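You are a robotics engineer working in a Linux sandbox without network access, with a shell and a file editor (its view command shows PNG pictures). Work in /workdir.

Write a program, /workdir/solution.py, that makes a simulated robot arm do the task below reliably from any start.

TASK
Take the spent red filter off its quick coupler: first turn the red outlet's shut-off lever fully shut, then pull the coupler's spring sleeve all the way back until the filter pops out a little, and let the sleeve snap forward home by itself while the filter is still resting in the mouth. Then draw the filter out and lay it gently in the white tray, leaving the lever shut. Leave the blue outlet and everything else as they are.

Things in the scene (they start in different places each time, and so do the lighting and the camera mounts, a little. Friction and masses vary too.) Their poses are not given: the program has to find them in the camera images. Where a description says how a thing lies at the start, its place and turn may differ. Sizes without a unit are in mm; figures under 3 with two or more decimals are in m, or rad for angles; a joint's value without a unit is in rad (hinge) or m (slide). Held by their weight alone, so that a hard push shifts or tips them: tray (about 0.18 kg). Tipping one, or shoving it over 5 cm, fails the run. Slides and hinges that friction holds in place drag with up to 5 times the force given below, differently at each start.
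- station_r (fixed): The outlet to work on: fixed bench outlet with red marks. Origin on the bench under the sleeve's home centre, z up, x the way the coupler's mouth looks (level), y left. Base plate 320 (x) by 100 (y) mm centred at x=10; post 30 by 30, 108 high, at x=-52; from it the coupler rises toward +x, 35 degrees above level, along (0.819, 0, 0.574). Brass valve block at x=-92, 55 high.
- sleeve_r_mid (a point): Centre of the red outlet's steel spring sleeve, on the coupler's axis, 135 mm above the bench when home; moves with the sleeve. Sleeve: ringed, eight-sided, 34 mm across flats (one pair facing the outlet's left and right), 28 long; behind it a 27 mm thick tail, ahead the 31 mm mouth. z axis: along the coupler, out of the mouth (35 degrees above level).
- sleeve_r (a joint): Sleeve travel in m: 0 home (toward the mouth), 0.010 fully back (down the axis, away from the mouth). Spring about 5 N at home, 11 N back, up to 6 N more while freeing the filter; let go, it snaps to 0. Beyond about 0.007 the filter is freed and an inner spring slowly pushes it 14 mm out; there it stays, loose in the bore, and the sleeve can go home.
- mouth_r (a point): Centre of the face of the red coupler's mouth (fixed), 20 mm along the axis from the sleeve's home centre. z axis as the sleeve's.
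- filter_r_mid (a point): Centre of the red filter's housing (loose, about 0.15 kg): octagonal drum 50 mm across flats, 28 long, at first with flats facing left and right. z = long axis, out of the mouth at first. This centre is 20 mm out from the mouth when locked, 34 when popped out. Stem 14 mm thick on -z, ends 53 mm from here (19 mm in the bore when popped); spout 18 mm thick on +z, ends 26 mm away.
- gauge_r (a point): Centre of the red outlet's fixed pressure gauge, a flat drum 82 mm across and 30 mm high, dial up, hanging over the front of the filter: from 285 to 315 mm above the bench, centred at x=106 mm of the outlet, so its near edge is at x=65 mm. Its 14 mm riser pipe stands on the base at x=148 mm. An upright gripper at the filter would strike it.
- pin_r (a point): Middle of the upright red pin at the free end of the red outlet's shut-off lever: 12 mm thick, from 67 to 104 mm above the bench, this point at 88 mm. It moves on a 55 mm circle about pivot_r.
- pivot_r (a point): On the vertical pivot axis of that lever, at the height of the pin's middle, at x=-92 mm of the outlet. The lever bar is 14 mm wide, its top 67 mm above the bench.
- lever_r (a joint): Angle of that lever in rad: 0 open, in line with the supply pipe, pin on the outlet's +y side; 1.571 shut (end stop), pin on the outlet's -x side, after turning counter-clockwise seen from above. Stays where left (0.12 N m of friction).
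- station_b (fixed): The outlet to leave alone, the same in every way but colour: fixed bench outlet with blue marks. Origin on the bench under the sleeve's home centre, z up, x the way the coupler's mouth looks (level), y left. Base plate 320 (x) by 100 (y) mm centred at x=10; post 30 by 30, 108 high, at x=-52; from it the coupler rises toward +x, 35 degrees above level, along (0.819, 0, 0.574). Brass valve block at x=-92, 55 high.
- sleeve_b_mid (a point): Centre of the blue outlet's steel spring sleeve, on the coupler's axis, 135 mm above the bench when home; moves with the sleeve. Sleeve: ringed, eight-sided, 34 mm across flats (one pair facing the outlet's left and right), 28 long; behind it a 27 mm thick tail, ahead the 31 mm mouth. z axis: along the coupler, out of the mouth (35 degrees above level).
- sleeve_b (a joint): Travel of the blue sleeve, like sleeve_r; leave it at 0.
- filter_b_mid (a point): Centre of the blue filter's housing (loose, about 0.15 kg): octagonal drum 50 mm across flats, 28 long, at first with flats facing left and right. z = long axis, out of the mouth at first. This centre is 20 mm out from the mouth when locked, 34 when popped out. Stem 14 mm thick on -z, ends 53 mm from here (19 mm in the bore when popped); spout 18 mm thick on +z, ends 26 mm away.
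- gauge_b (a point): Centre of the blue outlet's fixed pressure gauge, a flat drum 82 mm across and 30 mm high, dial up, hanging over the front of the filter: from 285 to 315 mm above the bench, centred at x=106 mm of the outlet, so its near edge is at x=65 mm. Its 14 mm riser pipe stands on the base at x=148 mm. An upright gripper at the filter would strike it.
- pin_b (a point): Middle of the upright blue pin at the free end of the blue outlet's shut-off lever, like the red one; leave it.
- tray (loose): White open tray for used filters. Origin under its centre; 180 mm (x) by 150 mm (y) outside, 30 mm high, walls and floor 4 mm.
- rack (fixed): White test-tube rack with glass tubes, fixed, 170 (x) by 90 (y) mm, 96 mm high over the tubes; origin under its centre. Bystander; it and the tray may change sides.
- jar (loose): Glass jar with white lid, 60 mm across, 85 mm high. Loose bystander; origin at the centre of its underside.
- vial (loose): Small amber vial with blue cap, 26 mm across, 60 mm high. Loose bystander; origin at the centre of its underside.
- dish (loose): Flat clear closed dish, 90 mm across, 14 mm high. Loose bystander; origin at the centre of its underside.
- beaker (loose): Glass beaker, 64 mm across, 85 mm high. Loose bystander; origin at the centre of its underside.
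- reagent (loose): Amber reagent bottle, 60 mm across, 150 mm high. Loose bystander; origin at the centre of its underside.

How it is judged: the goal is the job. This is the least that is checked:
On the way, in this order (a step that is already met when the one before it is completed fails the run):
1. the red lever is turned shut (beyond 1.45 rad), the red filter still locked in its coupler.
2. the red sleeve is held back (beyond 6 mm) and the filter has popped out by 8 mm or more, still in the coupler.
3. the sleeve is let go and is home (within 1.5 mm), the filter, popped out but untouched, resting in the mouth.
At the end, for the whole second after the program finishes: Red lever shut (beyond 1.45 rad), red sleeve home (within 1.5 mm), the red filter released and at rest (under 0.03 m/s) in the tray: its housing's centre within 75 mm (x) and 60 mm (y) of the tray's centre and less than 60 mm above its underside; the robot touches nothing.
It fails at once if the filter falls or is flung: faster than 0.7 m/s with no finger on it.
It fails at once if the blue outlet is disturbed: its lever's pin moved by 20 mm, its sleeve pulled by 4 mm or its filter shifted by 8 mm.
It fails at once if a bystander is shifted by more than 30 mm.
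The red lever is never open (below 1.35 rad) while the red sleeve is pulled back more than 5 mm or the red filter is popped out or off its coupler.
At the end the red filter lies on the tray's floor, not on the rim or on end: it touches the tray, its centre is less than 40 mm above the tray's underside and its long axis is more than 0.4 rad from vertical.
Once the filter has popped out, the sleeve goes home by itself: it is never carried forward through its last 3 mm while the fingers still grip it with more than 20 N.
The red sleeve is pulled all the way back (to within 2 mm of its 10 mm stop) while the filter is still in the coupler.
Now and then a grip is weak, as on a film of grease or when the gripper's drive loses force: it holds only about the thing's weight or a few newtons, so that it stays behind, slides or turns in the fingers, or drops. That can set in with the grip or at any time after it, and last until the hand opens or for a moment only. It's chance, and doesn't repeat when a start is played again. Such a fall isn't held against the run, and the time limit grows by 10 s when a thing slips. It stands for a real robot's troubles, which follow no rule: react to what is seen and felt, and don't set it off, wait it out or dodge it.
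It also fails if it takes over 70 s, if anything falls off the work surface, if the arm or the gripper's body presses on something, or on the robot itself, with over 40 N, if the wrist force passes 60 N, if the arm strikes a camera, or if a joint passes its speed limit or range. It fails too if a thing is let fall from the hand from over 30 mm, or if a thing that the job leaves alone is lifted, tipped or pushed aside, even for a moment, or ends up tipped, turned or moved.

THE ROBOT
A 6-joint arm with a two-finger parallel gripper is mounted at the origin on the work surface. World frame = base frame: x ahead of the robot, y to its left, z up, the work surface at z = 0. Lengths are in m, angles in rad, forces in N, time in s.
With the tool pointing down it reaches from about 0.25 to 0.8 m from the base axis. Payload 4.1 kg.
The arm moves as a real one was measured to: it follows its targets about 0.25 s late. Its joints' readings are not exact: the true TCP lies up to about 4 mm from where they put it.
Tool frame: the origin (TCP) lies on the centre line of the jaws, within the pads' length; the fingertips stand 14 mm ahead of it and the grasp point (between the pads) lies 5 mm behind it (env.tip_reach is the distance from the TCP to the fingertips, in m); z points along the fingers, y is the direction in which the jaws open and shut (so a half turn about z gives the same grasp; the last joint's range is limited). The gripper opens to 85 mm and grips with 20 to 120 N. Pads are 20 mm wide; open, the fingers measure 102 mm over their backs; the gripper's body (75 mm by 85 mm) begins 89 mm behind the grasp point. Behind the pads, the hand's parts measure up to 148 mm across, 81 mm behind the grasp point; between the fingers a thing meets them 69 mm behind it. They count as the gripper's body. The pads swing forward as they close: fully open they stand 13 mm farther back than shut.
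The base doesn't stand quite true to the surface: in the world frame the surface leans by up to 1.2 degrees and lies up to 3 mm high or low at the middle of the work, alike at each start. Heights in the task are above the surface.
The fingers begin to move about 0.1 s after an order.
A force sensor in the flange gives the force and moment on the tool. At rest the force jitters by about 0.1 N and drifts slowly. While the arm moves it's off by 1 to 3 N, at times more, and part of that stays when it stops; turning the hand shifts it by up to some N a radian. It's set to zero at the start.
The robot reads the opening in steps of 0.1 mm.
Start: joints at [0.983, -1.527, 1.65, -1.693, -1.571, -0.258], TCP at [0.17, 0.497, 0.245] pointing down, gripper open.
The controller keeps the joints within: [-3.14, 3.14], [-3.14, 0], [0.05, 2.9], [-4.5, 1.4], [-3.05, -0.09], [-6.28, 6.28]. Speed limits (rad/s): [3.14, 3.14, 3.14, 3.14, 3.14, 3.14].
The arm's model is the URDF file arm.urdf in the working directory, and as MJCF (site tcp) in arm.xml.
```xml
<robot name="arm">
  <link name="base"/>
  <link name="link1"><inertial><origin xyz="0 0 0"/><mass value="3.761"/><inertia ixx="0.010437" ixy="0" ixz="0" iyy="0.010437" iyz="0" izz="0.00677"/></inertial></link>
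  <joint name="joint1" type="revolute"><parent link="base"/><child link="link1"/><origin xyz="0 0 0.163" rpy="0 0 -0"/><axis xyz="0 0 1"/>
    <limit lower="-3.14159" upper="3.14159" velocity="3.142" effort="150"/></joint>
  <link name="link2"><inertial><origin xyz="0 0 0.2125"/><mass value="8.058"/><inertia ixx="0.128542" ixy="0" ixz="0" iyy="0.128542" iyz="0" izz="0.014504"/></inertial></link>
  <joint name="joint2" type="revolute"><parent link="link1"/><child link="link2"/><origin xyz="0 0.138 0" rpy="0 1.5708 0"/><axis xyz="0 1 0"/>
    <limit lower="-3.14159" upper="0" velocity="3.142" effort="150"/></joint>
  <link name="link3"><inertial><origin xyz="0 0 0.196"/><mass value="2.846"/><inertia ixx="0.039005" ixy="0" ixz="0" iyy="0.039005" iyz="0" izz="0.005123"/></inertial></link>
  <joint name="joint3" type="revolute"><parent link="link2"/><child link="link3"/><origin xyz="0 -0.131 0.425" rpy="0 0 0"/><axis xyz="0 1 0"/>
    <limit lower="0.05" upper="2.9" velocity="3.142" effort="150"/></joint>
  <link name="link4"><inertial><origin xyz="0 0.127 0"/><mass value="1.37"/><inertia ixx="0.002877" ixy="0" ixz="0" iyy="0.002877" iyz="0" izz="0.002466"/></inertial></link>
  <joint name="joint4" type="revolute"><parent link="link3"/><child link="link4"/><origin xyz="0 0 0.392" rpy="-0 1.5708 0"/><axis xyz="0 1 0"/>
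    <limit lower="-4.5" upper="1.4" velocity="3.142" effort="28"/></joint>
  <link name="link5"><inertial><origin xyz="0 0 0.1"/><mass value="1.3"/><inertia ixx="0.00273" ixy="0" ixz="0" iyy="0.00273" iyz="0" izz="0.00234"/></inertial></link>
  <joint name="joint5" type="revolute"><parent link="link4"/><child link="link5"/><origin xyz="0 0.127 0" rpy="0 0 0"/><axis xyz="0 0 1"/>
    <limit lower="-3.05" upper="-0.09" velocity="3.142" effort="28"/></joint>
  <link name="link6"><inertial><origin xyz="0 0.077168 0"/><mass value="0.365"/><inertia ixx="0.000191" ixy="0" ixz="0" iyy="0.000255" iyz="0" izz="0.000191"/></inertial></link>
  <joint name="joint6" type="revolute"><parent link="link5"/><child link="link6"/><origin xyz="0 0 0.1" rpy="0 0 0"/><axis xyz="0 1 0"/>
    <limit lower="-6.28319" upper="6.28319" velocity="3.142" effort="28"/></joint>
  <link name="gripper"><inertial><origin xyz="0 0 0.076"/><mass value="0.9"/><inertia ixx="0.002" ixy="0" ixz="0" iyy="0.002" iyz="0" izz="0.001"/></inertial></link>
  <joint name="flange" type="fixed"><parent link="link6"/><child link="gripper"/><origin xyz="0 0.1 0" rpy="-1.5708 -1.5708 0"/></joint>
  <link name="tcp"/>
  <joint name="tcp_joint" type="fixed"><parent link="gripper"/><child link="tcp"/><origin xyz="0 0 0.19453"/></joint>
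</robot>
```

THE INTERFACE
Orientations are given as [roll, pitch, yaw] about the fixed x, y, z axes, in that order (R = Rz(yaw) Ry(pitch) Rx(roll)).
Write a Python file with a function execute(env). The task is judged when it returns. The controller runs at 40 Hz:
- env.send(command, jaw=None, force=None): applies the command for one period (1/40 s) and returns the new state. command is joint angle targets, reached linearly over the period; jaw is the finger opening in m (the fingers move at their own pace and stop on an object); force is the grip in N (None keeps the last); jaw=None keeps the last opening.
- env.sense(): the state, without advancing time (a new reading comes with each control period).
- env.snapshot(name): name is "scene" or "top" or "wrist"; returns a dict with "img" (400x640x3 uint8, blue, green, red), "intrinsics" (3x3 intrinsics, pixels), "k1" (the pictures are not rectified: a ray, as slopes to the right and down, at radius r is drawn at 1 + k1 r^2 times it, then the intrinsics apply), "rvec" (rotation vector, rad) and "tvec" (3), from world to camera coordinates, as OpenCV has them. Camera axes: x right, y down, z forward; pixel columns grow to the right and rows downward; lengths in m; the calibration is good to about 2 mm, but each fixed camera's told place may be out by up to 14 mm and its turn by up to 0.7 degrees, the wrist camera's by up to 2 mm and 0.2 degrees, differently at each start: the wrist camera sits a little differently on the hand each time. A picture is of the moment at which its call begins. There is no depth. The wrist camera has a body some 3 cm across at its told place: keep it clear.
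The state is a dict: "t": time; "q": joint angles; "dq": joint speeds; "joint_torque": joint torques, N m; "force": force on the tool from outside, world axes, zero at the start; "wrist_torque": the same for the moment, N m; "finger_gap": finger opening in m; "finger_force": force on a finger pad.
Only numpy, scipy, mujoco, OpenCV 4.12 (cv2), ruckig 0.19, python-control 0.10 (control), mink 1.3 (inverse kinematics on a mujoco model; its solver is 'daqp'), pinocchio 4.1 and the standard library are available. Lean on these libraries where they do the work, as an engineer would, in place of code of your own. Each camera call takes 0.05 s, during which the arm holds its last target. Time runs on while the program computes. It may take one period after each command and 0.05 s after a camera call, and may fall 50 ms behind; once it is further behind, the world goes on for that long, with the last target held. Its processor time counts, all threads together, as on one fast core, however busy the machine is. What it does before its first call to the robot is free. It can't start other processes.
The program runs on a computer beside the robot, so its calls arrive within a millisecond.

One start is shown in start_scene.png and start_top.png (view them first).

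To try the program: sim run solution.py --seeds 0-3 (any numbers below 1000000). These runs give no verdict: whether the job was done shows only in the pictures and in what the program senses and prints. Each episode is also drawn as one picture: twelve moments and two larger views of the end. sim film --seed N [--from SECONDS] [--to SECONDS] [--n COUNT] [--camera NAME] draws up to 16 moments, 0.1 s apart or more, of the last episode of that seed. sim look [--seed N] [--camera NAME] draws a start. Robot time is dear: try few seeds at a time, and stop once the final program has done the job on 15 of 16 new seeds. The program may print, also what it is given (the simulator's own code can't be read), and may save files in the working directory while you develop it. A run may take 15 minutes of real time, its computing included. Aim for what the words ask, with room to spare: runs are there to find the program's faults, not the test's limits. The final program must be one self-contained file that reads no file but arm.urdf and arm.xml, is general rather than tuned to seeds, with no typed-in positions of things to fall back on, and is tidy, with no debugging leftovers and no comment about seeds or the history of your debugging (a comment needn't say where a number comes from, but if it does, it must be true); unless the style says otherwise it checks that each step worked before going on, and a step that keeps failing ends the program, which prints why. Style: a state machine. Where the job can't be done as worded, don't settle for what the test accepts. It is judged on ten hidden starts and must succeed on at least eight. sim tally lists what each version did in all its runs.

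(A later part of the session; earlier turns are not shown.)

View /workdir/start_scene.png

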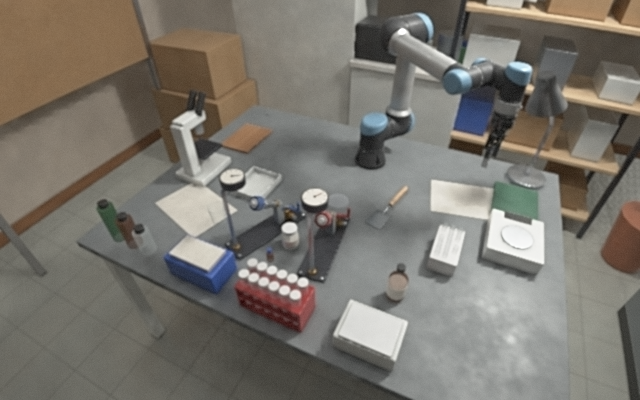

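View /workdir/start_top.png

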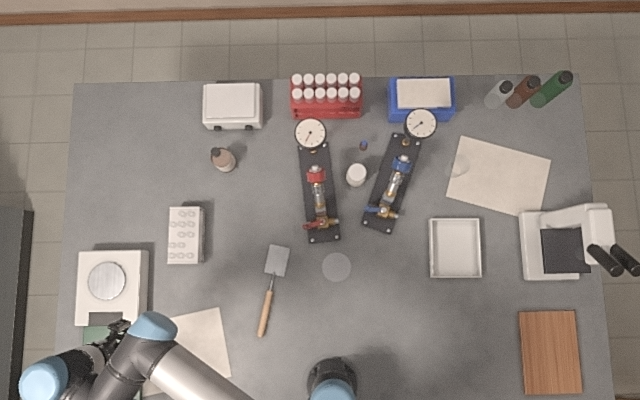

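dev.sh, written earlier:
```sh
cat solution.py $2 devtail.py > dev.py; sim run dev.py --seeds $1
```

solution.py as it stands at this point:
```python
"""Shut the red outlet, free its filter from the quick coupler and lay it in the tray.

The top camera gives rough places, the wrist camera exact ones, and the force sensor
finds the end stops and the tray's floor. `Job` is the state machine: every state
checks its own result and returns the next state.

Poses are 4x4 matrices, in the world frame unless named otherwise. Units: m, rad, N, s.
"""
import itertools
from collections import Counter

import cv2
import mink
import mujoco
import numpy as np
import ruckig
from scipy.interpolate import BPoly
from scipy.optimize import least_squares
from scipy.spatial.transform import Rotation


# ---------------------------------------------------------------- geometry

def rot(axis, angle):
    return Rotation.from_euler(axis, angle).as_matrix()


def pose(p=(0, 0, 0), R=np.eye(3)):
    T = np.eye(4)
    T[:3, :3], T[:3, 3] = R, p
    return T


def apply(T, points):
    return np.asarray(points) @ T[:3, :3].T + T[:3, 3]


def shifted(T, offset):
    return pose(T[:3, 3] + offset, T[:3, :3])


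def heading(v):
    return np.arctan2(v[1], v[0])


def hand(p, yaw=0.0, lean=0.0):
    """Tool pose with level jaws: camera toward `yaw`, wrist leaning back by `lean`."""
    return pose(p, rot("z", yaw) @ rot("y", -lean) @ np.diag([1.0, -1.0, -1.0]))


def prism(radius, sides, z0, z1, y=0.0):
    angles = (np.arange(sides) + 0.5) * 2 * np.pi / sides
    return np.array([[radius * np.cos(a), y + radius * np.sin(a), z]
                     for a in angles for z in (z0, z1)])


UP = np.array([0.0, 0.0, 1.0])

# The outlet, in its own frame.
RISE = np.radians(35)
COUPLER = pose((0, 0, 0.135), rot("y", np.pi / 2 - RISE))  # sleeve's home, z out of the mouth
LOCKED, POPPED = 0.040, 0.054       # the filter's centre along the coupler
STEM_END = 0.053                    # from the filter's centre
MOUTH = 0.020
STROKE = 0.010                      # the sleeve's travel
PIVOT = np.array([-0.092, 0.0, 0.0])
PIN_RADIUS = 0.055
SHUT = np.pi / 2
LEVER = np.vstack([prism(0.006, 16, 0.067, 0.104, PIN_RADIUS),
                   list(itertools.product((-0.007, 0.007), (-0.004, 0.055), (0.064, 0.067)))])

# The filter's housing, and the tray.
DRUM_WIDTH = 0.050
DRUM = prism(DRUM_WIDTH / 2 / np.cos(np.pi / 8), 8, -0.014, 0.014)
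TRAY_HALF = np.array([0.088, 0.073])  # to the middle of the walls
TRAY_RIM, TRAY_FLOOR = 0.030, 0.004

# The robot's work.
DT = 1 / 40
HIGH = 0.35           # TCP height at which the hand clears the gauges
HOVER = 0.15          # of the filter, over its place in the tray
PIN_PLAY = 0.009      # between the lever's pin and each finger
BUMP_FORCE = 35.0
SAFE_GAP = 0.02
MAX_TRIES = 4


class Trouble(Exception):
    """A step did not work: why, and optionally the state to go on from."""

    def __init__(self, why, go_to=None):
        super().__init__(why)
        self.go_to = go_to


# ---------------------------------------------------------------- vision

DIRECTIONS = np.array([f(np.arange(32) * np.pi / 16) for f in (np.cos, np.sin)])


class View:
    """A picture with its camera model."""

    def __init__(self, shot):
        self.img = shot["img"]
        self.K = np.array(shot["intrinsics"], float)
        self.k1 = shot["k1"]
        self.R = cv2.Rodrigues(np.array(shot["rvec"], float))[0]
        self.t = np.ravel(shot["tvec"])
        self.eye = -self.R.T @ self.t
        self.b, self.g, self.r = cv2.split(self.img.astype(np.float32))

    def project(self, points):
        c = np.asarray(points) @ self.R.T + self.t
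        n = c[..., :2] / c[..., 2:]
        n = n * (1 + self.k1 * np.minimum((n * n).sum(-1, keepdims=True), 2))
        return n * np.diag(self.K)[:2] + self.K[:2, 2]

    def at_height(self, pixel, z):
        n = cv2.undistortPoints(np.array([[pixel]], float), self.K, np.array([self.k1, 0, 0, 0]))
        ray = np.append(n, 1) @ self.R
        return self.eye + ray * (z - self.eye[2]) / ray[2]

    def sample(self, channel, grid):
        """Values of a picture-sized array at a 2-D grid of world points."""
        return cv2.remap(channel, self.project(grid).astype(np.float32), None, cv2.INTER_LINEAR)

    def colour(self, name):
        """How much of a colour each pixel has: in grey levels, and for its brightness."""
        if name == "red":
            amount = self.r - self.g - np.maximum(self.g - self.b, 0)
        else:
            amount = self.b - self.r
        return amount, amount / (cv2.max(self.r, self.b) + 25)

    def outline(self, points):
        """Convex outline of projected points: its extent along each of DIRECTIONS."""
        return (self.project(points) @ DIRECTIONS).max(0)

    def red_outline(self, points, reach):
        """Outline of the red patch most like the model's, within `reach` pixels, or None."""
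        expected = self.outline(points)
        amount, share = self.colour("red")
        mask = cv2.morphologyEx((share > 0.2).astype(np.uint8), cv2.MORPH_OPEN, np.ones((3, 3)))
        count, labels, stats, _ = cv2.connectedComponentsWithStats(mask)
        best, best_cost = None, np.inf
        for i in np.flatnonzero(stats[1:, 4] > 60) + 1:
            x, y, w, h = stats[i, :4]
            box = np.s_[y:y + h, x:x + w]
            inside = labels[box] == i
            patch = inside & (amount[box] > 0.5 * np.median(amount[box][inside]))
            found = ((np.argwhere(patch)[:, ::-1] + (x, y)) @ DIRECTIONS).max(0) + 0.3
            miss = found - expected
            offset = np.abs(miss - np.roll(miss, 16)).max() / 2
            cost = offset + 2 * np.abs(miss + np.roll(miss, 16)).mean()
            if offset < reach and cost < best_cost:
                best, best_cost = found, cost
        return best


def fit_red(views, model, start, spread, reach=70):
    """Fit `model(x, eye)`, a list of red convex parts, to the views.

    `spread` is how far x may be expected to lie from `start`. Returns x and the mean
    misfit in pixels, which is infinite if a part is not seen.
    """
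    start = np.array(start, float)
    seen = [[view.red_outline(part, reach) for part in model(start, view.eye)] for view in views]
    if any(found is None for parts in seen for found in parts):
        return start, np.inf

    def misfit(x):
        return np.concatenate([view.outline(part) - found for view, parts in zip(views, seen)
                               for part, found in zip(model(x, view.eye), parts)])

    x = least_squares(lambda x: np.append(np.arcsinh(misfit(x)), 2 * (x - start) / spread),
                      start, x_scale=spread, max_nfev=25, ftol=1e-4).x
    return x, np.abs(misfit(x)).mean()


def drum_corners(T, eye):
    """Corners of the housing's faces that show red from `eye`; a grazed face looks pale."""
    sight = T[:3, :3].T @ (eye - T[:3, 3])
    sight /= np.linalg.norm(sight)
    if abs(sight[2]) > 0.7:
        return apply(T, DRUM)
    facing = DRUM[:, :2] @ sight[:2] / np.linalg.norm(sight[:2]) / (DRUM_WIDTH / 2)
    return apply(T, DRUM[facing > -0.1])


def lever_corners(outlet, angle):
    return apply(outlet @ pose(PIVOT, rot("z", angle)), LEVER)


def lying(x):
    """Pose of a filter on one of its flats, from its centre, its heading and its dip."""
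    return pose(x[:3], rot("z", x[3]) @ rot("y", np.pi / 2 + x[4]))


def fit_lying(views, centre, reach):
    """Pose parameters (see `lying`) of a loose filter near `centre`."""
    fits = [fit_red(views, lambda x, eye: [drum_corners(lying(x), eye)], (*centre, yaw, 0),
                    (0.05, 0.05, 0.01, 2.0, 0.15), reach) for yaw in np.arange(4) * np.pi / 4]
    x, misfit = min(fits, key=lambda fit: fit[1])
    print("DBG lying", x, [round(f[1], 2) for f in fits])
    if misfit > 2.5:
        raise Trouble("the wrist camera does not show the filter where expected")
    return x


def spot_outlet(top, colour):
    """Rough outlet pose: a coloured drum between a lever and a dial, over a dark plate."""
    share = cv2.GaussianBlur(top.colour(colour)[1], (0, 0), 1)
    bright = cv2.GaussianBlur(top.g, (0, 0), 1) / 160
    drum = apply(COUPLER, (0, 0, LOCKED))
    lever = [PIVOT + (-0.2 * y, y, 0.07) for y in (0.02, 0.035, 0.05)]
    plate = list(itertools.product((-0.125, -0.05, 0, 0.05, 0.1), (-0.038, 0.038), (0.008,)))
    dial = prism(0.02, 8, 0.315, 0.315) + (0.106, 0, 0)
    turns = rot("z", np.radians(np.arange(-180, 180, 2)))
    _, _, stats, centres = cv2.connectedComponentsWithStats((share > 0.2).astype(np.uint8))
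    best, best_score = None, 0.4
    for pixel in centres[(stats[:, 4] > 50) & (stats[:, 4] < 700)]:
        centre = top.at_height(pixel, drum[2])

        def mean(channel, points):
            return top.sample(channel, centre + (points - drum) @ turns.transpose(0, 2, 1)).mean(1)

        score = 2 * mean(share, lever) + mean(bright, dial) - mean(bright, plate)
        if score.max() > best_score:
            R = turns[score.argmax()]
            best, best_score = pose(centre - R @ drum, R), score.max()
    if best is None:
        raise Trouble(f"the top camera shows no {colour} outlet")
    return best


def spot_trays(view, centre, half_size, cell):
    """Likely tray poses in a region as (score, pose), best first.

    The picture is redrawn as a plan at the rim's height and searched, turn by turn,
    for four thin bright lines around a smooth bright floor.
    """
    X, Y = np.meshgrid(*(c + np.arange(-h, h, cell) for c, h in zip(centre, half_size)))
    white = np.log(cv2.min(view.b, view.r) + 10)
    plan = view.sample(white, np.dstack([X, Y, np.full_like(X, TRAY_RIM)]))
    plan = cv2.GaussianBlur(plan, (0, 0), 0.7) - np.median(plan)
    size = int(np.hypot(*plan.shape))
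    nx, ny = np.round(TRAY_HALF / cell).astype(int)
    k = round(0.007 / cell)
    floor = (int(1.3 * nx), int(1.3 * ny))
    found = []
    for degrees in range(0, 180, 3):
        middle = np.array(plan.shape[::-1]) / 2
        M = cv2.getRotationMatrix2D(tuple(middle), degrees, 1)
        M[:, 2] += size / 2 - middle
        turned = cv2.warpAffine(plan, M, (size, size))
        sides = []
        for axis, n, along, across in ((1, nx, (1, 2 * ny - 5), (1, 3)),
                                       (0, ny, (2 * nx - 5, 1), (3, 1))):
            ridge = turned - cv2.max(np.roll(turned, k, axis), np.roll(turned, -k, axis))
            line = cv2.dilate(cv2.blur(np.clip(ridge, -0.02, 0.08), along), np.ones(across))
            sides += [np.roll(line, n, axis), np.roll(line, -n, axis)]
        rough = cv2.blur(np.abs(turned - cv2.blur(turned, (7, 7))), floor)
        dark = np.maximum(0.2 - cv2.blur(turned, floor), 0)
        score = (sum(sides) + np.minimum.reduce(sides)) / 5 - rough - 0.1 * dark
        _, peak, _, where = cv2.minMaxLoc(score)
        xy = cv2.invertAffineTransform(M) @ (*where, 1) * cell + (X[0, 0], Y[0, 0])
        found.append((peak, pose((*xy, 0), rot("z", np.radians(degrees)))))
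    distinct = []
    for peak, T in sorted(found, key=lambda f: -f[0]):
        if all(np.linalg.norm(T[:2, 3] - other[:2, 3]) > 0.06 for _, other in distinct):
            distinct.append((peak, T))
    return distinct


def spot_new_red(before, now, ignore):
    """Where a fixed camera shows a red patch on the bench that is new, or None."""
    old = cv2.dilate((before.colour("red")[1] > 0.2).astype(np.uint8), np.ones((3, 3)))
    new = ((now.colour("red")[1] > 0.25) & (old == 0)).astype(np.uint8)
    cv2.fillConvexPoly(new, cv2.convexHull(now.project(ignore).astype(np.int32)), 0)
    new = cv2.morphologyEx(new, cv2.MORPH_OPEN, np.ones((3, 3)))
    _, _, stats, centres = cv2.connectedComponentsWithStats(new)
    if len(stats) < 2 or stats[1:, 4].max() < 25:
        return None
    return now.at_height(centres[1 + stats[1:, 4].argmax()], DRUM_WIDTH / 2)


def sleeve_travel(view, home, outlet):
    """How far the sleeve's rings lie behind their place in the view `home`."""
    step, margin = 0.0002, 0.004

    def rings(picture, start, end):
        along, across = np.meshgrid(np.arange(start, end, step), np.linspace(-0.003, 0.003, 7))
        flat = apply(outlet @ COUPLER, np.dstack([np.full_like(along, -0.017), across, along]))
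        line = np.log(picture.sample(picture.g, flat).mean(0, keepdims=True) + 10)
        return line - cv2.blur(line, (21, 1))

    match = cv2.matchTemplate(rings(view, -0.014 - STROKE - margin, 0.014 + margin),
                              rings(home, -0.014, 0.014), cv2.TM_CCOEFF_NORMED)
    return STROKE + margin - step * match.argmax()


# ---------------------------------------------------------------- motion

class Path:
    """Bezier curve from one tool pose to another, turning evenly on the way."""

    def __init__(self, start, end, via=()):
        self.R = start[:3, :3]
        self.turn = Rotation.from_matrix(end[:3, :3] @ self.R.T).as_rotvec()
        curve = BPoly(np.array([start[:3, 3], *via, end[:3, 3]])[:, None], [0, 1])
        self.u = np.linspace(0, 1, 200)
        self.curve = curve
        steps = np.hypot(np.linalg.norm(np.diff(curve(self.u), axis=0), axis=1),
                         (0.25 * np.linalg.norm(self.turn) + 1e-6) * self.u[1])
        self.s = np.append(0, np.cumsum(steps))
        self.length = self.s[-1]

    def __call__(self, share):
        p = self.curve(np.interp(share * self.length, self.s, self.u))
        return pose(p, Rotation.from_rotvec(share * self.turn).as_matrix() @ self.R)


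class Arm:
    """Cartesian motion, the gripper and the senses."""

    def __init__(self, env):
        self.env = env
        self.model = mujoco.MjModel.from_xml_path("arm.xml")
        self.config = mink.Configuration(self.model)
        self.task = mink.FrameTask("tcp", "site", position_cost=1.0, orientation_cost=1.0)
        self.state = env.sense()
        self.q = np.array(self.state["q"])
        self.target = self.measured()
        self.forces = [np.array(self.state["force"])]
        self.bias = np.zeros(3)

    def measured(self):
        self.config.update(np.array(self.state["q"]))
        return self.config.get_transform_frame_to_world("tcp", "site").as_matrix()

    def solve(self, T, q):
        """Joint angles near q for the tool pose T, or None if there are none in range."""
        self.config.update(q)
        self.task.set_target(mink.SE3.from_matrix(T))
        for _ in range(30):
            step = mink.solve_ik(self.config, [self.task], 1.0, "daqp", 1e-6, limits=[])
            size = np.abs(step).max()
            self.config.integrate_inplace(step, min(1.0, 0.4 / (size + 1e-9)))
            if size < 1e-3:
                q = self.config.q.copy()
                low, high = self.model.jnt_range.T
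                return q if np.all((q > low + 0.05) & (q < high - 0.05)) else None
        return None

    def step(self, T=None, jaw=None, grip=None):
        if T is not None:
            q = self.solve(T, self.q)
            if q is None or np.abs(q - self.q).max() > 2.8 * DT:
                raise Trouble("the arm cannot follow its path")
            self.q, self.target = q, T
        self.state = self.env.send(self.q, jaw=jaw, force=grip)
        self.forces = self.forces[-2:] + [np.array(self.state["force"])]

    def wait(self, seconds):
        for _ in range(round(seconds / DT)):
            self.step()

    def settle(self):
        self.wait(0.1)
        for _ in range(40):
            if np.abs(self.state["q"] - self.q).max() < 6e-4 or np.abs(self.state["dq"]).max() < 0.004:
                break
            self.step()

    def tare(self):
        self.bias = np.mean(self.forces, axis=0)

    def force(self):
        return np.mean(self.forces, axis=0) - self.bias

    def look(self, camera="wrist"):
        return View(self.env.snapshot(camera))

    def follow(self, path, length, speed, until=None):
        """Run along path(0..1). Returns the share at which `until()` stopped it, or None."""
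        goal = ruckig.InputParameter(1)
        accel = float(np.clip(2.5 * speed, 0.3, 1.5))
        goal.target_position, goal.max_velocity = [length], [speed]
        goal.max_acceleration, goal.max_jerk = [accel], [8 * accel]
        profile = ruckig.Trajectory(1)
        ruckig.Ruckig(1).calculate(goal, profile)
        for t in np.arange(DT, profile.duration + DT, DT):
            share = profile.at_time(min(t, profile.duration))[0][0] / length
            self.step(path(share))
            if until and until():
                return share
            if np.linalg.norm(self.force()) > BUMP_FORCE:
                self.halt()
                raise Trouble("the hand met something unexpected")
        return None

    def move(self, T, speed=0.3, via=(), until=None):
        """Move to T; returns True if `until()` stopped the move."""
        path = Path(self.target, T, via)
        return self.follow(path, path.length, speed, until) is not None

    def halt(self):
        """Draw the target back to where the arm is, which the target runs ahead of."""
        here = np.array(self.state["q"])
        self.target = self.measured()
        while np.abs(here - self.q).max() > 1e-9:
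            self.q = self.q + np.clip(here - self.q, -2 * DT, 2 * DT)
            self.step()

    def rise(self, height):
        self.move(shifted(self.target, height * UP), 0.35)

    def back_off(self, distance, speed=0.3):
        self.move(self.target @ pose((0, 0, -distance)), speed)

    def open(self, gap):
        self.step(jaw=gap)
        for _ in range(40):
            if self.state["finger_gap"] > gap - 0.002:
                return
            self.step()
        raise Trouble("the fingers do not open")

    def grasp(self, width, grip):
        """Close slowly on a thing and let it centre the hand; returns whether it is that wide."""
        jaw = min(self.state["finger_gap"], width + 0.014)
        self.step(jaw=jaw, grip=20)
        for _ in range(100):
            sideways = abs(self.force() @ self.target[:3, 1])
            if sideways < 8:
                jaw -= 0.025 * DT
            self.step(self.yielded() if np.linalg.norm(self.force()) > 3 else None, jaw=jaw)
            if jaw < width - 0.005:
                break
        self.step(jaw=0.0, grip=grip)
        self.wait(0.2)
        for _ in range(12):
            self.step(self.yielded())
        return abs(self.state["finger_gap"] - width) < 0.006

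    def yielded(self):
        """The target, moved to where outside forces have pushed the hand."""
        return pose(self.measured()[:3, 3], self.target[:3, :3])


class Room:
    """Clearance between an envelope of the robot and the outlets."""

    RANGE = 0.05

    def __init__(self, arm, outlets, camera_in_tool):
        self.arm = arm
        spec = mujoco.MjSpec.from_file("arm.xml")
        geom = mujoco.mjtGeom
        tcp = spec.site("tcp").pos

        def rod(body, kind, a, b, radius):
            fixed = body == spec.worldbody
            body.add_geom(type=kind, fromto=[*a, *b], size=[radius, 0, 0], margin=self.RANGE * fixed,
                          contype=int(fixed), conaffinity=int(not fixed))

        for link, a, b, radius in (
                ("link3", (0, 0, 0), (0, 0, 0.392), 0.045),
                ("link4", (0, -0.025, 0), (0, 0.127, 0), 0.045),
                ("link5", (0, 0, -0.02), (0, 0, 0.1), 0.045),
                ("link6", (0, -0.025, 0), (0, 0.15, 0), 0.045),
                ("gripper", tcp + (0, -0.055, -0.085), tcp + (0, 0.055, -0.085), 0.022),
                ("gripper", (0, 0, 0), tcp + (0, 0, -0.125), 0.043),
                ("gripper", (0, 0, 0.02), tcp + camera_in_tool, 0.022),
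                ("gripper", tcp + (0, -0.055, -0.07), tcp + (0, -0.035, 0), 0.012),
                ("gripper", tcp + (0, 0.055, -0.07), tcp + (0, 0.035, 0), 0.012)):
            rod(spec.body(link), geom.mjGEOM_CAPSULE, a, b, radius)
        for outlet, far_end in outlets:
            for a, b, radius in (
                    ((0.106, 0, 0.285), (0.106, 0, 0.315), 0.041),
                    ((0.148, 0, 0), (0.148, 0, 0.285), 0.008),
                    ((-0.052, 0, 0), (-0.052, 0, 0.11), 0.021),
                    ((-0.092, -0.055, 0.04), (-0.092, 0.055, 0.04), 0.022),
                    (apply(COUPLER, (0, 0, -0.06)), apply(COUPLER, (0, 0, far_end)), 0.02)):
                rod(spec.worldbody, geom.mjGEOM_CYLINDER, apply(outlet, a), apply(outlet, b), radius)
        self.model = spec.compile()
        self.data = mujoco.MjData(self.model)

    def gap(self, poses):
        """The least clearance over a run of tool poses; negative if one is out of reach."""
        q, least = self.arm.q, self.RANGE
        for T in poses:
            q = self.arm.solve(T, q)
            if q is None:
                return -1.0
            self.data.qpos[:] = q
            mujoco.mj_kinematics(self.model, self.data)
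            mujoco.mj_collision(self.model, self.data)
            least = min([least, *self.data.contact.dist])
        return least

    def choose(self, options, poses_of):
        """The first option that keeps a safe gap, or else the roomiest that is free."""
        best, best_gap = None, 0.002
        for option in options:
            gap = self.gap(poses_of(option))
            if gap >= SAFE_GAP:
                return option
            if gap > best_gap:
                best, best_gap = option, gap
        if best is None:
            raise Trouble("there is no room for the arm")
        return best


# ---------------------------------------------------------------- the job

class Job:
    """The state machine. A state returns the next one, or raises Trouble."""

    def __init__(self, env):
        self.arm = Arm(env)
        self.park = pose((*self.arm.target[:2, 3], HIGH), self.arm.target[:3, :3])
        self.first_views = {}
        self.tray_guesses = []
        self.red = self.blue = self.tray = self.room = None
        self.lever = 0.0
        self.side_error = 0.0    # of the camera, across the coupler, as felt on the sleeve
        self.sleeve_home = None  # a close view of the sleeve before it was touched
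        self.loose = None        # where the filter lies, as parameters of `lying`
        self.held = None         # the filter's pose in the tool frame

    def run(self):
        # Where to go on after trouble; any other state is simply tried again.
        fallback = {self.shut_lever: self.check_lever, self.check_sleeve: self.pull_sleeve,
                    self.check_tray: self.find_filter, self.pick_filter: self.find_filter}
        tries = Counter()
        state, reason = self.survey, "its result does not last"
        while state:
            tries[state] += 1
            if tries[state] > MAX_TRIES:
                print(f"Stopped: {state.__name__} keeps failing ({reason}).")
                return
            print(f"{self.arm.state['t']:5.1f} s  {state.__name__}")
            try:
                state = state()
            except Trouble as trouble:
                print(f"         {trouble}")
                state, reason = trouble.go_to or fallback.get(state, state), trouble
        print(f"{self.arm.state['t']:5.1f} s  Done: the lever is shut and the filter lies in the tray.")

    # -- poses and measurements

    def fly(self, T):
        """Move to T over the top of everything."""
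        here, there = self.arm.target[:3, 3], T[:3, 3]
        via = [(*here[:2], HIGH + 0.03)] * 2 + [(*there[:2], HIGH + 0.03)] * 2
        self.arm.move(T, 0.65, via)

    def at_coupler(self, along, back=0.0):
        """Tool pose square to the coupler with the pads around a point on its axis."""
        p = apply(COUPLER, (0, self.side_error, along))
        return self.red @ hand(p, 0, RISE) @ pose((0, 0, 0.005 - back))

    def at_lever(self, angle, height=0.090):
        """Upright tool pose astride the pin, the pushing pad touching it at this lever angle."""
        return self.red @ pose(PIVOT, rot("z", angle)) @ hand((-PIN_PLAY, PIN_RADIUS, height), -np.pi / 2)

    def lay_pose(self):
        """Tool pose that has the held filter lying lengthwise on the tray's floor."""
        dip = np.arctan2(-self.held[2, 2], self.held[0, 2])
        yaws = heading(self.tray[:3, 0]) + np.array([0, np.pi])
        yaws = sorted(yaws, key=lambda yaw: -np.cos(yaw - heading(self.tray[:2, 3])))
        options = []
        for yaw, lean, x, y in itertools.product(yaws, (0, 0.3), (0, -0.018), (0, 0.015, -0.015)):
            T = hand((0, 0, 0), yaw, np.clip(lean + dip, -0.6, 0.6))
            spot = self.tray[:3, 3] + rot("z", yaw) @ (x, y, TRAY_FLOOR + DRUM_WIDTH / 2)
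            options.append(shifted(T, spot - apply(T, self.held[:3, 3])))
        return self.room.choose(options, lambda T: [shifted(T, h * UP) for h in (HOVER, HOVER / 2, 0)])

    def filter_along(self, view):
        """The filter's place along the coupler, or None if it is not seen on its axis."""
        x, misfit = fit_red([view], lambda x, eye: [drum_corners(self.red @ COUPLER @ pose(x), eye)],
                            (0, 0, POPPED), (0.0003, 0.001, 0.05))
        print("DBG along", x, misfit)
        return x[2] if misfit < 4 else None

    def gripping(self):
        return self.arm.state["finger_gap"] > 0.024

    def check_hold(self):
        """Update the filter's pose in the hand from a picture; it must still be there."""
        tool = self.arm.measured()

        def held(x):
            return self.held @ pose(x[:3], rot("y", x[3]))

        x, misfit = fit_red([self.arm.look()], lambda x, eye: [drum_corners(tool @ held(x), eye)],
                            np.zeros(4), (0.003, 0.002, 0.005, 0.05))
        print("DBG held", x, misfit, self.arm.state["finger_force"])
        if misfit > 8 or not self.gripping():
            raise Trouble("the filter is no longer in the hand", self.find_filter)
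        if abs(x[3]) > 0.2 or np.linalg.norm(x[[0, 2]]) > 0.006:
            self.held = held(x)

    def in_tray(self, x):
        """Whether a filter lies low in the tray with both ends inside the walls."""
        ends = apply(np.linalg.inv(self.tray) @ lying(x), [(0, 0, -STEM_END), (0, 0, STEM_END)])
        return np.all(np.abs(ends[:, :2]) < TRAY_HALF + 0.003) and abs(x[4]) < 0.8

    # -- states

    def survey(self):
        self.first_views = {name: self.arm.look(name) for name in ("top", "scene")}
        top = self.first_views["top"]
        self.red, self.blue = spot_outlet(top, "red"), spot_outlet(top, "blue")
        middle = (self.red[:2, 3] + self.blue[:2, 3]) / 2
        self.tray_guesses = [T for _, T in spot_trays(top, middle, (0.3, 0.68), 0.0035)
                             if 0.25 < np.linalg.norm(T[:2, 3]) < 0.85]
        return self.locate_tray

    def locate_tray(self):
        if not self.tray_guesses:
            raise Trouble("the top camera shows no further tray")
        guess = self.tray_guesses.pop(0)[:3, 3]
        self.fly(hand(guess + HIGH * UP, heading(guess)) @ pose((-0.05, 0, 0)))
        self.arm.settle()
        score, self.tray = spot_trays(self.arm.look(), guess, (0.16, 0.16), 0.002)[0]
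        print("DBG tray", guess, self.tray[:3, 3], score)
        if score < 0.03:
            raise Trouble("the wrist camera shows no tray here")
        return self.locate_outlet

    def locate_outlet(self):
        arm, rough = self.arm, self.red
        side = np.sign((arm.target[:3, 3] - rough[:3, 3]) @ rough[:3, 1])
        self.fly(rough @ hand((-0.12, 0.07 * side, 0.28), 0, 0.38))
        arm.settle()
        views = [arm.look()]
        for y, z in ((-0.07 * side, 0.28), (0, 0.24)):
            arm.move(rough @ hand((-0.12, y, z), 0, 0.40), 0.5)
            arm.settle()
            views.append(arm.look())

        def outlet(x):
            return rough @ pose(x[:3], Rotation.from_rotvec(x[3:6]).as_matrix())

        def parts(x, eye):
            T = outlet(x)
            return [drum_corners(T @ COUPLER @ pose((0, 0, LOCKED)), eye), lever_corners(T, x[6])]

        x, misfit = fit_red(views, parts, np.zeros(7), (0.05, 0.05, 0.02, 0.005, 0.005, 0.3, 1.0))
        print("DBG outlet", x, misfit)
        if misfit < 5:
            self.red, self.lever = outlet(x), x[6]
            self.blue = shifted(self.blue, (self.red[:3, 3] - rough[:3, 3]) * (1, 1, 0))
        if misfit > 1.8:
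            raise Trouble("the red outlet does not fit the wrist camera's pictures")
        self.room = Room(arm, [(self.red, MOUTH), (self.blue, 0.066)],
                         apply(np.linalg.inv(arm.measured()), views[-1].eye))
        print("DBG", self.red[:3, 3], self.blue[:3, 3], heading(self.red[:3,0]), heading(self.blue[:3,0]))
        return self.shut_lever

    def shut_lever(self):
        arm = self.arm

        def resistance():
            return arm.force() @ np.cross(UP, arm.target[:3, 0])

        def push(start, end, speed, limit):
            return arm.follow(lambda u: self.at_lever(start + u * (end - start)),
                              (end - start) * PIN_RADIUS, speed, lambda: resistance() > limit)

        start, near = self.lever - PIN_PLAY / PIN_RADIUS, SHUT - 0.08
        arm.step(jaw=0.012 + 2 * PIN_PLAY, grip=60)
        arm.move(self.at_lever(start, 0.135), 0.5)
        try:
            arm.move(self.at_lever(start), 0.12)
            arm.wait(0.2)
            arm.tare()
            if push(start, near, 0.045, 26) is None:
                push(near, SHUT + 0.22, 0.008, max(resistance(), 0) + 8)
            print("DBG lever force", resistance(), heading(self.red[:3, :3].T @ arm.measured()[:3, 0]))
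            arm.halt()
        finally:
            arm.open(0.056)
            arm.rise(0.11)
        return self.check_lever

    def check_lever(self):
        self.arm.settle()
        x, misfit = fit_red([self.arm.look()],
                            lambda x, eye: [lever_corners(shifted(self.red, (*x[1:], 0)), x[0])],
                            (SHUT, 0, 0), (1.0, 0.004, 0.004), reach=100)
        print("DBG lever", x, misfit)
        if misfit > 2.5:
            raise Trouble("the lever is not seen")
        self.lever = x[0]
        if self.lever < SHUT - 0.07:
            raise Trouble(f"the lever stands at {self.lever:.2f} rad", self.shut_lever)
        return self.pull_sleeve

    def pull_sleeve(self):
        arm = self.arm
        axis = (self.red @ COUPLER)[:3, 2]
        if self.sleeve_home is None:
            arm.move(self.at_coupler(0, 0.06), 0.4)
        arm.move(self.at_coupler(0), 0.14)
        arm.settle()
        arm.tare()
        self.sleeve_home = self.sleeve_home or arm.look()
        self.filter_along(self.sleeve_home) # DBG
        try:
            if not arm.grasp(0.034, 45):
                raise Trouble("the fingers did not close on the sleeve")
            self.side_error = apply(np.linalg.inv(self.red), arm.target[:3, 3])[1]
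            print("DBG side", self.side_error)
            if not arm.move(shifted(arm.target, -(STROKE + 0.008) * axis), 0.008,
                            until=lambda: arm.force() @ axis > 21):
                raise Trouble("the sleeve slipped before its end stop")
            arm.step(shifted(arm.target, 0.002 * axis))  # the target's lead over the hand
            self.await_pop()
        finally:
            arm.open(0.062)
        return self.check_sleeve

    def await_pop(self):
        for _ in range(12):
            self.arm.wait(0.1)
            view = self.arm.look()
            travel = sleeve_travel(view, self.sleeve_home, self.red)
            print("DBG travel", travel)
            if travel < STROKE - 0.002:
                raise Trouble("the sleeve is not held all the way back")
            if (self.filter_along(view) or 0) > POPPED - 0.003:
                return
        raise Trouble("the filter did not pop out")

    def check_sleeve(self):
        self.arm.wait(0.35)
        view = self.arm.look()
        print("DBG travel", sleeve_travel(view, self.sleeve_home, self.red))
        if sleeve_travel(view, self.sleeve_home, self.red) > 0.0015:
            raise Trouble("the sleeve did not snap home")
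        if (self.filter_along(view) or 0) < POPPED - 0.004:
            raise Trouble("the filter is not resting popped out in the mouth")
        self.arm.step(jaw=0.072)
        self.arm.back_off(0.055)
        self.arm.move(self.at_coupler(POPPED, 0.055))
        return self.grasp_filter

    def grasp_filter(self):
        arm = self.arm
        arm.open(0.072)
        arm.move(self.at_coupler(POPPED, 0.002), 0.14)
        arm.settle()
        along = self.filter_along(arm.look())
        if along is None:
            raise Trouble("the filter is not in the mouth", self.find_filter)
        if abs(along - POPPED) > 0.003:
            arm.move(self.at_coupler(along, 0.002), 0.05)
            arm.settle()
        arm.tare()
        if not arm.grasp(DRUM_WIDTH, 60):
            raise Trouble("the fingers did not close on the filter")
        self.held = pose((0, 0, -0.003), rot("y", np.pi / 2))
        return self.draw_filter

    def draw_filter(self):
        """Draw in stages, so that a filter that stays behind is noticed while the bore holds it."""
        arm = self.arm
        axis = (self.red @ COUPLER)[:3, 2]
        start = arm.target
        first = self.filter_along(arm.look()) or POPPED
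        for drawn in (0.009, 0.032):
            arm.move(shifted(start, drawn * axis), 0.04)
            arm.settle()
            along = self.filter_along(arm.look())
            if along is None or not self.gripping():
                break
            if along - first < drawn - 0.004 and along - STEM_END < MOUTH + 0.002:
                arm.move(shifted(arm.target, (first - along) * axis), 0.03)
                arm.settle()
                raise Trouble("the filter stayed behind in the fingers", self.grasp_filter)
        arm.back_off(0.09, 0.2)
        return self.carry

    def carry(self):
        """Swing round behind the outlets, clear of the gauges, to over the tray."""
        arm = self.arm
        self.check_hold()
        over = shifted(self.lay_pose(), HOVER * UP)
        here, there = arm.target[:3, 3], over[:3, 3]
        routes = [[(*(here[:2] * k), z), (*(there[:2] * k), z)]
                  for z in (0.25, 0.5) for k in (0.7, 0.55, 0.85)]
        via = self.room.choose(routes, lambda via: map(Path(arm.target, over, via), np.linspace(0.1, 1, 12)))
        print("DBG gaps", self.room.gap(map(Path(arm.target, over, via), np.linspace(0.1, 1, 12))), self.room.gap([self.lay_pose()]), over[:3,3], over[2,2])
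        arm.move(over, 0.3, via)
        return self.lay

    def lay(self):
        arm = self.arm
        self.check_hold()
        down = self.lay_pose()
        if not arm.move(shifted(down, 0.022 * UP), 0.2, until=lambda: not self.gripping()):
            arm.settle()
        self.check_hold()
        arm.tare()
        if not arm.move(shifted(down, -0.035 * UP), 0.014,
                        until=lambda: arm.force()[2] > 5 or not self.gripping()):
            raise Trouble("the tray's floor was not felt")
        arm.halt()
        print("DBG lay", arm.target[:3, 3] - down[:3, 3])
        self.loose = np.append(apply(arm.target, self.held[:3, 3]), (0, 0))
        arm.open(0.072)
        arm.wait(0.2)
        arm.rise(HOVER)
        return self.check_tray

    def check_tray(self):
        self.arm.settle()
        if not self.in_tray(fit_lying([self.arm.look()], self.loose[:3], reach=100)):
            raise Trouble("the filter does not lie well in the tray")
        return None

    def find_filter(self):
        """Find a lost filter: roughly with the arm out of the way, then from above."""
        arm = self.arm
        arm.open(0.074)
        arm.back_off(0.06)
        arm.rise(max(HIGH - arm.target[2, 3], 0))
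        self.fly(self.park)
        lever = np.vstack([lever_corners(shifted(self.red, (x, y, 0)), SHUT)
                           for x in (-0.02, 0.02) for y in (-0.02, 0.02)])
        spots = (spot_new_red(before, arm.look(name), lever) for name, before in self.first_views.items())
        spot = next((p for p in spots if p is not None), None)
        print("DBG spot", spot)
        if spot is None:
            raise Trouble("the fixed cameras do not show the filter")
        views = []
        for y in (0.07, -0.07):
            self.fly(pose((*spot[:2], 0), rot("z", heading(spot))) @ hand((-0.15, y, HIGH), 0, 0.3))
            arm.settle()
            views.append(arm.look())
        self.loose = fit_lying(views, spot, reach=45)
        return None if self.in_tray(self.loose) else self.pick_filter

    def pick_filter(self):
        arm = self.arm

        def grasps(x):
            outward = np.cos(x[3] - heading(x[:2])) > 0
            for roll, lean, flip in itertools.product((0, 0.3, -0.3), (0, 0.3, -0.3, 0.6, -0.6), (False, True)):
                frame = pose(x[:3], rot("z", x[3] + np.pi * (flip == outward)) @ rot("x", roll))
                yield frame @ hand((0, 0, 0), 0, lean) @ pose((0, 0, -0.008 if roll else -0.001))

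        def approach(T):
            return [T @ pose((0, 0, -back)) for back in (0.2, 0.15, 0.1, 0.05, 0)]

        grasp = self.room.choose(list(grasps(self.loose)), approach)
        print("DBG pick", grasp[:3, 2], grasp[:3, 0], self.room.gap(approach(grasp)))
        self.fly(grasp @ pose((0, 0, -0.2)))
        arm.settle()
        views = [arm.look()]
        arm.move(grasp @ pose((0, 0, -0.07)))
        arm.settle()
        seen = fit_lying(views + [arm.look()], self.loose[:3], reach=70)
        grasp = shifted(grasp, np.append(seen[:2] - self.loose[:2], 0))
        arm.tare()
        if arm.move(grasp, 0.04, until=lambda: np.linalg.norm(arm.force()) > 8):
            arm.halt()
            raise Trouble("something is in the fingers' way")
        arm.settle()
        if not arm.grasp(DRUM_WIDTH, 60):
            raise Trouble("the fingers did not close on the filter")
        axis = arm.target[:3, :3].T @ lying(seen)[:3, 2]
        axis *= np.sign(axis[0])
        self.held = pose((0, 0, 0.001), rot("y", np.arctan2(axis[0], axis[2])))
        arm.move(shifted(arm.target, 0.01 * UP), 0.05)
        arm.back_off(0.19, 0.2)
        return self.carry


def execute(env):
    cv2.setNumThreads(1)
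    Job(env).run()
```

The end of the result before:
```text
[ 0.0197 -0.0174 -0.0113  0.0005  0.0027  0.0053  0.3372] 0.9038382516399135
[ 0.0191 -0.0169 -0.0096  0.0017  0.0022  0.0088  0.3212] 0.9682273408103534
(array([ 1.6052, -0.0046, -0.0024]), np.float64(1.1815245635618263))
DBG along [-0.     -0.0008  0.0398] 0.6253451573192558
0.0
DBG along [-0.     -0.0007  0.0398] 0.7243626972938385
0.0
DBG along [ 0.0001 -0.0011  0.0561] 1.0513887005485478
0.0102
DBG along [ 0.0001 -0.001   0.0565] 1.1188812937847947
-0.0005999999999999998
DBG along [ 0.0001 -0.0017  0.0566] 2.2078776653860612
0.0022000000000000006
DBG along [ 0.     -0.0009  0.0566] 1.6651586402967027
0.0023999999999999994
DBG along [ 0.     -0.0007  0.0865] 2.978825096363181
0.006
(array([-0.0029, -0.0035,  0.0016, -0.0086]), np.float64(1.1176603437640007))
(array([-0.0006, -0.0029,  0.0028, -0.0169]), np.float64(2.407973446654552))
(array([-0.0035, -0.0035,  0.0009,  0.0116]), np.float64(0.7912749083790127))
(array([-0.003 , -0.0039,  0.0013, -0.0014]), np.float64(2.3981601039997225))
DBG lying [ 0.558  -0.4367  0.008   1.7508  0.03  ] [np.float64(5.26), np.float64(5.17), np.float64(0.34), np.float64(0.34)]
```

```bash
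cd /workdir; cat > ed.py <<'E'
s=open('solution.py').read()
def rep(a,b):
    global s
    assert s.count(a)==1,a
    s=s.replace(a,b)
def block(a,b,new):
    global s
    i=s.index(a);j=s.index(b,i);s=s[:i]+new+s[j:]
def save(): open('solution.py','w').write(s)
E
python3 - <<'E'
from ed import *
rep("dip = np.arctan2(-self","pitch = np.arctan2(-self");rep("lean + dip","lean - pitch")
rep("misfit < 4 else None","misfit < 6 else None")
rep("if along is None or not self.gripping():","if along is None:")
rep("self.check_tray: self.find_filter, self.pick","self.draw_filter: self.grasp_filter, self.check_tray: self.find_filter,\n                    self.pick")
rep('in the fingers", self.grasp_filter)','in the fingers")')
save()
E
sh dev.sh 1-4
```

```text
seed 1: ran (41.05 s, 0.68 s of it while the program computed)
  peaks (forces smoothed over 0.04 s; joint_speed as a share of its limit): {'wrist_N': 42.84, 'joint_speed': 0.69}
  printed:
      0.0 s  survey
      0.0 s  locate_tray
    DBG tray [ 0.5418 -0.4023  0.    ] [ 0.5591 -0.4218  0.    ] 0.07317838817834854
      3.6 s  locate_outlet
    DBG outlet [ 0.0194 -0.0168 -0.0101  0.0016  0.0018  0.0088  0.3264] 0.9730435435937516
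    DBG [ 0.5262 -0.2467 -0.0101] [0.5785 0.1431 0.    ] 0.1484401272939424 -0.24434609527920612
      8.2 s  shut_lever
    DBG lever force 15.388518597558129 0.1898141796606561
     15.9 s  check_lever
    DBG lever [ 1.6405 -0.0049 -0.0009] 1.2057863919399128
     16.5 s  pull_sleeve
    DBG along [ 0.     -0.0012  0.0396] 0.6122929510276598
    DBG side -0.005518272082311204
    DBG travel 0.0102
    DBG along [ 0.0001 -0.0013  0.0561] 1.2595331177877025
     23.5 s  check_sleeve
    DBG travel -0.0005999999999999998
    DBG along [ 0.0001 -0.0011  0.0565] 1.2595245577366472
     25.4 s  grasp_filter
    DBG along [ 0.0001 -0.0017  0.0566] 1.6514446006808854
     28.2 s  draw_filter
    DBG along [ 0.     -0.002   0.0571] 2.4322618323015806
    DBG along [ 0.     -0.002   0.0658] 2.52586916454373
    DBG along [ 0.     -0.0018  0.0893] 2.818305940946268
     31.5 s  carry
    DBG held [-0.0008 -0.0032  0.0025 -0.0095] 1.9680998317480733 61.79391659097746
    DBG gaps 0.05 0.05 [ 0.5591 -0.4218  0.176 ] -1.0
     33.5 s  lay
    DBG held [-0.0008 -0.004   0.0019 -0.0088] 4.122245317787404 61.777946166694164
    DBG held [-0.0017 -0.004   0.0016 -0.005 ] 3.066561110581281 61.794882060494274
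    DBG lay [ 0.0001 -0.0001 -0.0063]
     39.0 s  check_tray
    DBG lying [ 0.5543 -0.418   0.0095  0.1398 -0.0581] [np.float64(0.32), np.float64(0.31), np.float64(4.47), np.float64(4.34)]
     39.6 s  Done: the lever is shut and the filter lies in the tray.
    TAG 7575
seed 2: ran (61.38 s, 0.68 s of it while the program computed)
  peaks (forces smoothed over 0.04 s; joint_speed as a share of its limit): {'wrist_N': 59.37, 'joint_speed': 0.65}
  printed:
      0.0 s  survey
      0.0 s  locate_tray
    DBG tray [ 0.45  -0.396  0.   ] [ 0.4421 -0.3952  0.    ] 0.06786023825407028
      3.6 s  locate_outlet
    DBG outlet [-0.0049 -0.0072 -0.0052  0.001   0.0042 -0.0055  0.3804] 1.7192185330866938
    DBG [ 0.5008  0.1232 -0.0052] [ 0.5999 -0.093   0.    ] -0.4592761481363201 -0.13962634015954636
      8.5 s  shut_lever
    DBG lever force 17.944887204500116 0.09599560525403479
     15.5 s  check_lever
    DBG lever [ 1.606  -0.0036  0.0022] 0.9929555578833344
     16.1 s  pull_sleeve
    DBG along [0.0001 0.0011 0.041 ] 0.8270342469367724
    DBG side -0.000850386712583695
    DBG travel 0.0102
    DBG along [0.0001 0.0004 0.0566] 1.9436701413489292
     22.5 s  check_sleeve
    DBG travel -0.00040000000000000105
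    DBG along [0.0001 0.0003 0.057 ] 2.062728183792556
     24.4 s  grasp_filter
    DBG along [0.     0.0001 0.0592] 2.463686038357751
     27.9 s  draw_filter
    DBG along [-0.      0.0005  0.0593] 1.9617173293914032
    DBG along [-0.      0.0004  0.059 ] 6.770673135463501
             the hand met something unexpected
     29.6 s  grasp_filter
    DBG along [0.     0.0003 0.0586] 2.472063767144559
     33.1 s  draw_filter
    DBG along [-0.      0.0004  0.0585] 2.097173130740785
    DBG along [-0.0001  0.0005  0.0583] 6.8333035701738005
     35.1 s  carry
    DBG held [-0.0055 -0.0034  0.0144 -0.0109] 14.7279055758281 0.0
             the filter is no longer in the hand
     35.1 s  find_filter
    DBG spot [0.5839 0.1171 0.025 ]
    DBG lying [ 0.5585  0.1105  0.0584 -0.847  -0.1012] [np.float64(8.47), np.float64(8.99), np.float64(9.29), np.float64(8.99)]
             the wrist camera does not show the filter where expected
     42.3 s  find_filter
    DBG spot [0.584  0.1171 0.025 ]
    DBG lying [ 0.5585  0.1101  0.058  -0.8381 -0.0999] [np.float64(8.46), np.float64(8.95), np.float64(9.21), np.float64(9.0)]
             the wrist camera does not show the filter where expected
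     48.2 s  find_filter
    DBG spot [0.584  0.1171 0.025 ]
    DBG lying [ 0.558   0.1096  0.0598 -0.7538 -0.0593] [np.float64(8.39), np.float64(8.99), np.float64(9.24), np.float64(8.47)]
             the wrist camera does not show the filter where expected
     54.1 s  find_filter
    DBG spot [0.584  0.1171 0.025 ]
    DBG lying [ 0.5587  0.1105  0.0583 -0.8502 -0.1019] [np.float64(8.45), np.float64(8.94), np.float64(9.25), np.float64(8.96)]
             the wrist camera does not show the filter where expected
    Stopped: find_filter keeps failing (the wrist camera does not show the filter where expected).
    TAG 5196
seed 3: ran (40.26 s, 0.73 s of it while the program computed)
  peaks (forces smoothed over 0.04 s; joint_speed as a share of its limit): {'wrist_N': 49.46, 'joint_speed': 0.69}
  printed:
      0.0 s  survey
      0.0 s  locate_tray
    DBG tray [0.5964 0.3537 0.    ] [0.5779 0.3744 0.    ] 0.06700939685106277
      2.6 s  locate_outlet
    DBG outlet [ 0.0051  0.0128 -0.0051  0.0018  0.0036 -0.0386  0.2679] 1.0517060963964895
    DBG [ 0.5705 -0.1318 -0.0051] [0.5522 0.1638 0.    ] 0.031211554101353532 -0.27925268031909267
      7.4 s  shut_lever
    DBG lever force 24.714144989344607 0.16511783382544196
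     15.1 s  check_lever
    DBG lever [ 1.6211 -0.0029 -0.0002] 1.2280847685371266
     15.7 s  pull_sleeve
    DBG along [ 0.     -0.0011  0.0407] 1.3740050946158568
    DBG side -0.003721048232014551
    DBG travel 0.0102
    DBG along [ 0.0001 -0.0009  0.0563] 1.9716977683645298
     22.2 s  check_sleeve
    DBG travel -0.00040000000000000105
    DBG along [ 0.0001 -0.0008  0.0565] 1.8429847042929728
     24.0 s  grasp_filter
    DBG along [ 0.     -0.0009  0.0588] 2.589335214521965
     27.6 s  draw_filter
    DBG along [ 0.     -0.0011  0.0599] 3.293567887627737
    DBG along [ 0.     -0.0012  0.0687] 3.7690296441047892
    DBG along [-0.     -0.0007  0.091 ] 4.85129488026208
     30.9 s  carry
    DBG held [-0.0022 -0.0011 -0.0003  0.0272] 3.0960460179294333 61.756077194586396
    DBG gaps 0.05 0.04267720170025867 [0.5779 0.3744 0.176 ] -0.9999999999999999
     33.6 s  lay
    DBG held [-0.0016 -0.0033 -0.0026 -0.0189] 2.143780889950033 61.70606480867718
    DBG held [-0.0057 -0.0029 -0.0045 -0.0001] 0.9214646586683732 61.70648568062461
    DBG lay [0.     0.     0.0073]
     38.2 s  check_tray
    DBG lying [ 0.5697  0.3798  0.0214 -0.2824 -0.0402] [np.float64(0.39), np.float64(4.46), np.float64(4.15), np.float64(0.4)]
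     38.8 s  Done: the lever is shut and the filter lies in the tray.
    TAG 2038
seed 4: ran (45.83 s, 0.3 s of it while the program computed)
  peaks (forces smoothed over 0.04 s; joint_speed as a share of its limit): {'wrist_N': 45.07, 'joint_speed': 0.6}
  printed:
      0.0 s  survey
      0.0 s  locate_tray
    DBG tray [ 0.5109 -0.3893  0.    ] [ 0.5239 -0.398   0.    ] 0.036340244114398956
      3.3 s  locate_outlet
    DBG outlet [ 0.016  -0.0038 -0.0058  0.001   0.0034  0.0522  0.2312] 0.9046796576007702
    DBG [ 0.5575  0.0306 -0.0058] [ 0.8482 -0.2358  0.    ] -0.1921414680866183 1.53588974175501
      8.1 s  shut_lever
    DBG lever force 20.142498205228936 0.11810105663064491
     15.5 s  check_lever
    DBG lever [ 1.5779 -0.0031 -0.0003] 1.1870235974545276
     16.1 s  pull_sleeve
    DBG along [0.0001 0.0004 0.0416] 1.060996479256717
    DBG side -0.001371525826183495
    DBG travel 0.0102
    DBG along [ 0.0001 -0.      0.0572] 1.8623652161341926
     22.4 s  check_sleeve
    DBG travel -0.00020000000000000052
    DBG along [0.0001 0.     0.0575] 1.8963119411788094
     24.2 s  grasp_filter
    DBG along [0.0001 0.0005 0.0587] 1.5734760345390968
     27.8 s  draw_filter
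    DBG along [ 0.0001 -0.0003  0.0587] 1.5828554791338094
    DBG along [-0.      0.0008  0.0582] 4.334139938015552
             the filter stayed behind in the fingers
     29.1 s  grasp_filter
    DBG along [0.0001 0.0002 0.0586] 1.7162804183155749
     32.5 s  draw_filter
    DBG along [ 0.0001 -0.0001  0.0589] 1.610345185730524
    DBG along [-0.      0.0009  0.0674] 3.191797268565181
    DBG along [-0.      0.0005  0.0909] 4.167967102247751
     35.9 s  carry
    DBG held [-0.0023 -0.0014 -0.0005  0.0022] 1.42049662595262 61.67447213965246
    DBG gaps 0.05 0.05 [ 0.5239 -0.398   0.176 ] -0.9999999999999999
     38.4 s  lay
    DBG held [-0.0009 -0.0033 -0.0021 -0.0066] 3.5538986048249552 61.66107081906577
    DBG held [-0.0009 -0.0034 -0.0018 -0.0066] 3.8733394344123027 61.67504119031976
    DBG lay [ 0.0001 -0.0001 -0.0055]
     43.9 s  check_tray
    DBG lying [ 0.5155 -0.3955  0.0079  0.0668 -0.0582] [np.float64(0.34), np.float64(0.34), np.float64(4.46), np.float64(3.92)]
     44.5 s  Done: the lever is shut and the filter lies in the tray.
    TAG 6474
seed 1 drawn, picture: /workdir/pics/film_9_1.png
seed 2 drawn, picture: /workdir/pics/film_9_2.png
seed 3 drawn, picture: /workdir/pics/film_9_3.png
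seed 4 drawn, picture: /workdir/pics/film_9_4.png
4 run
```

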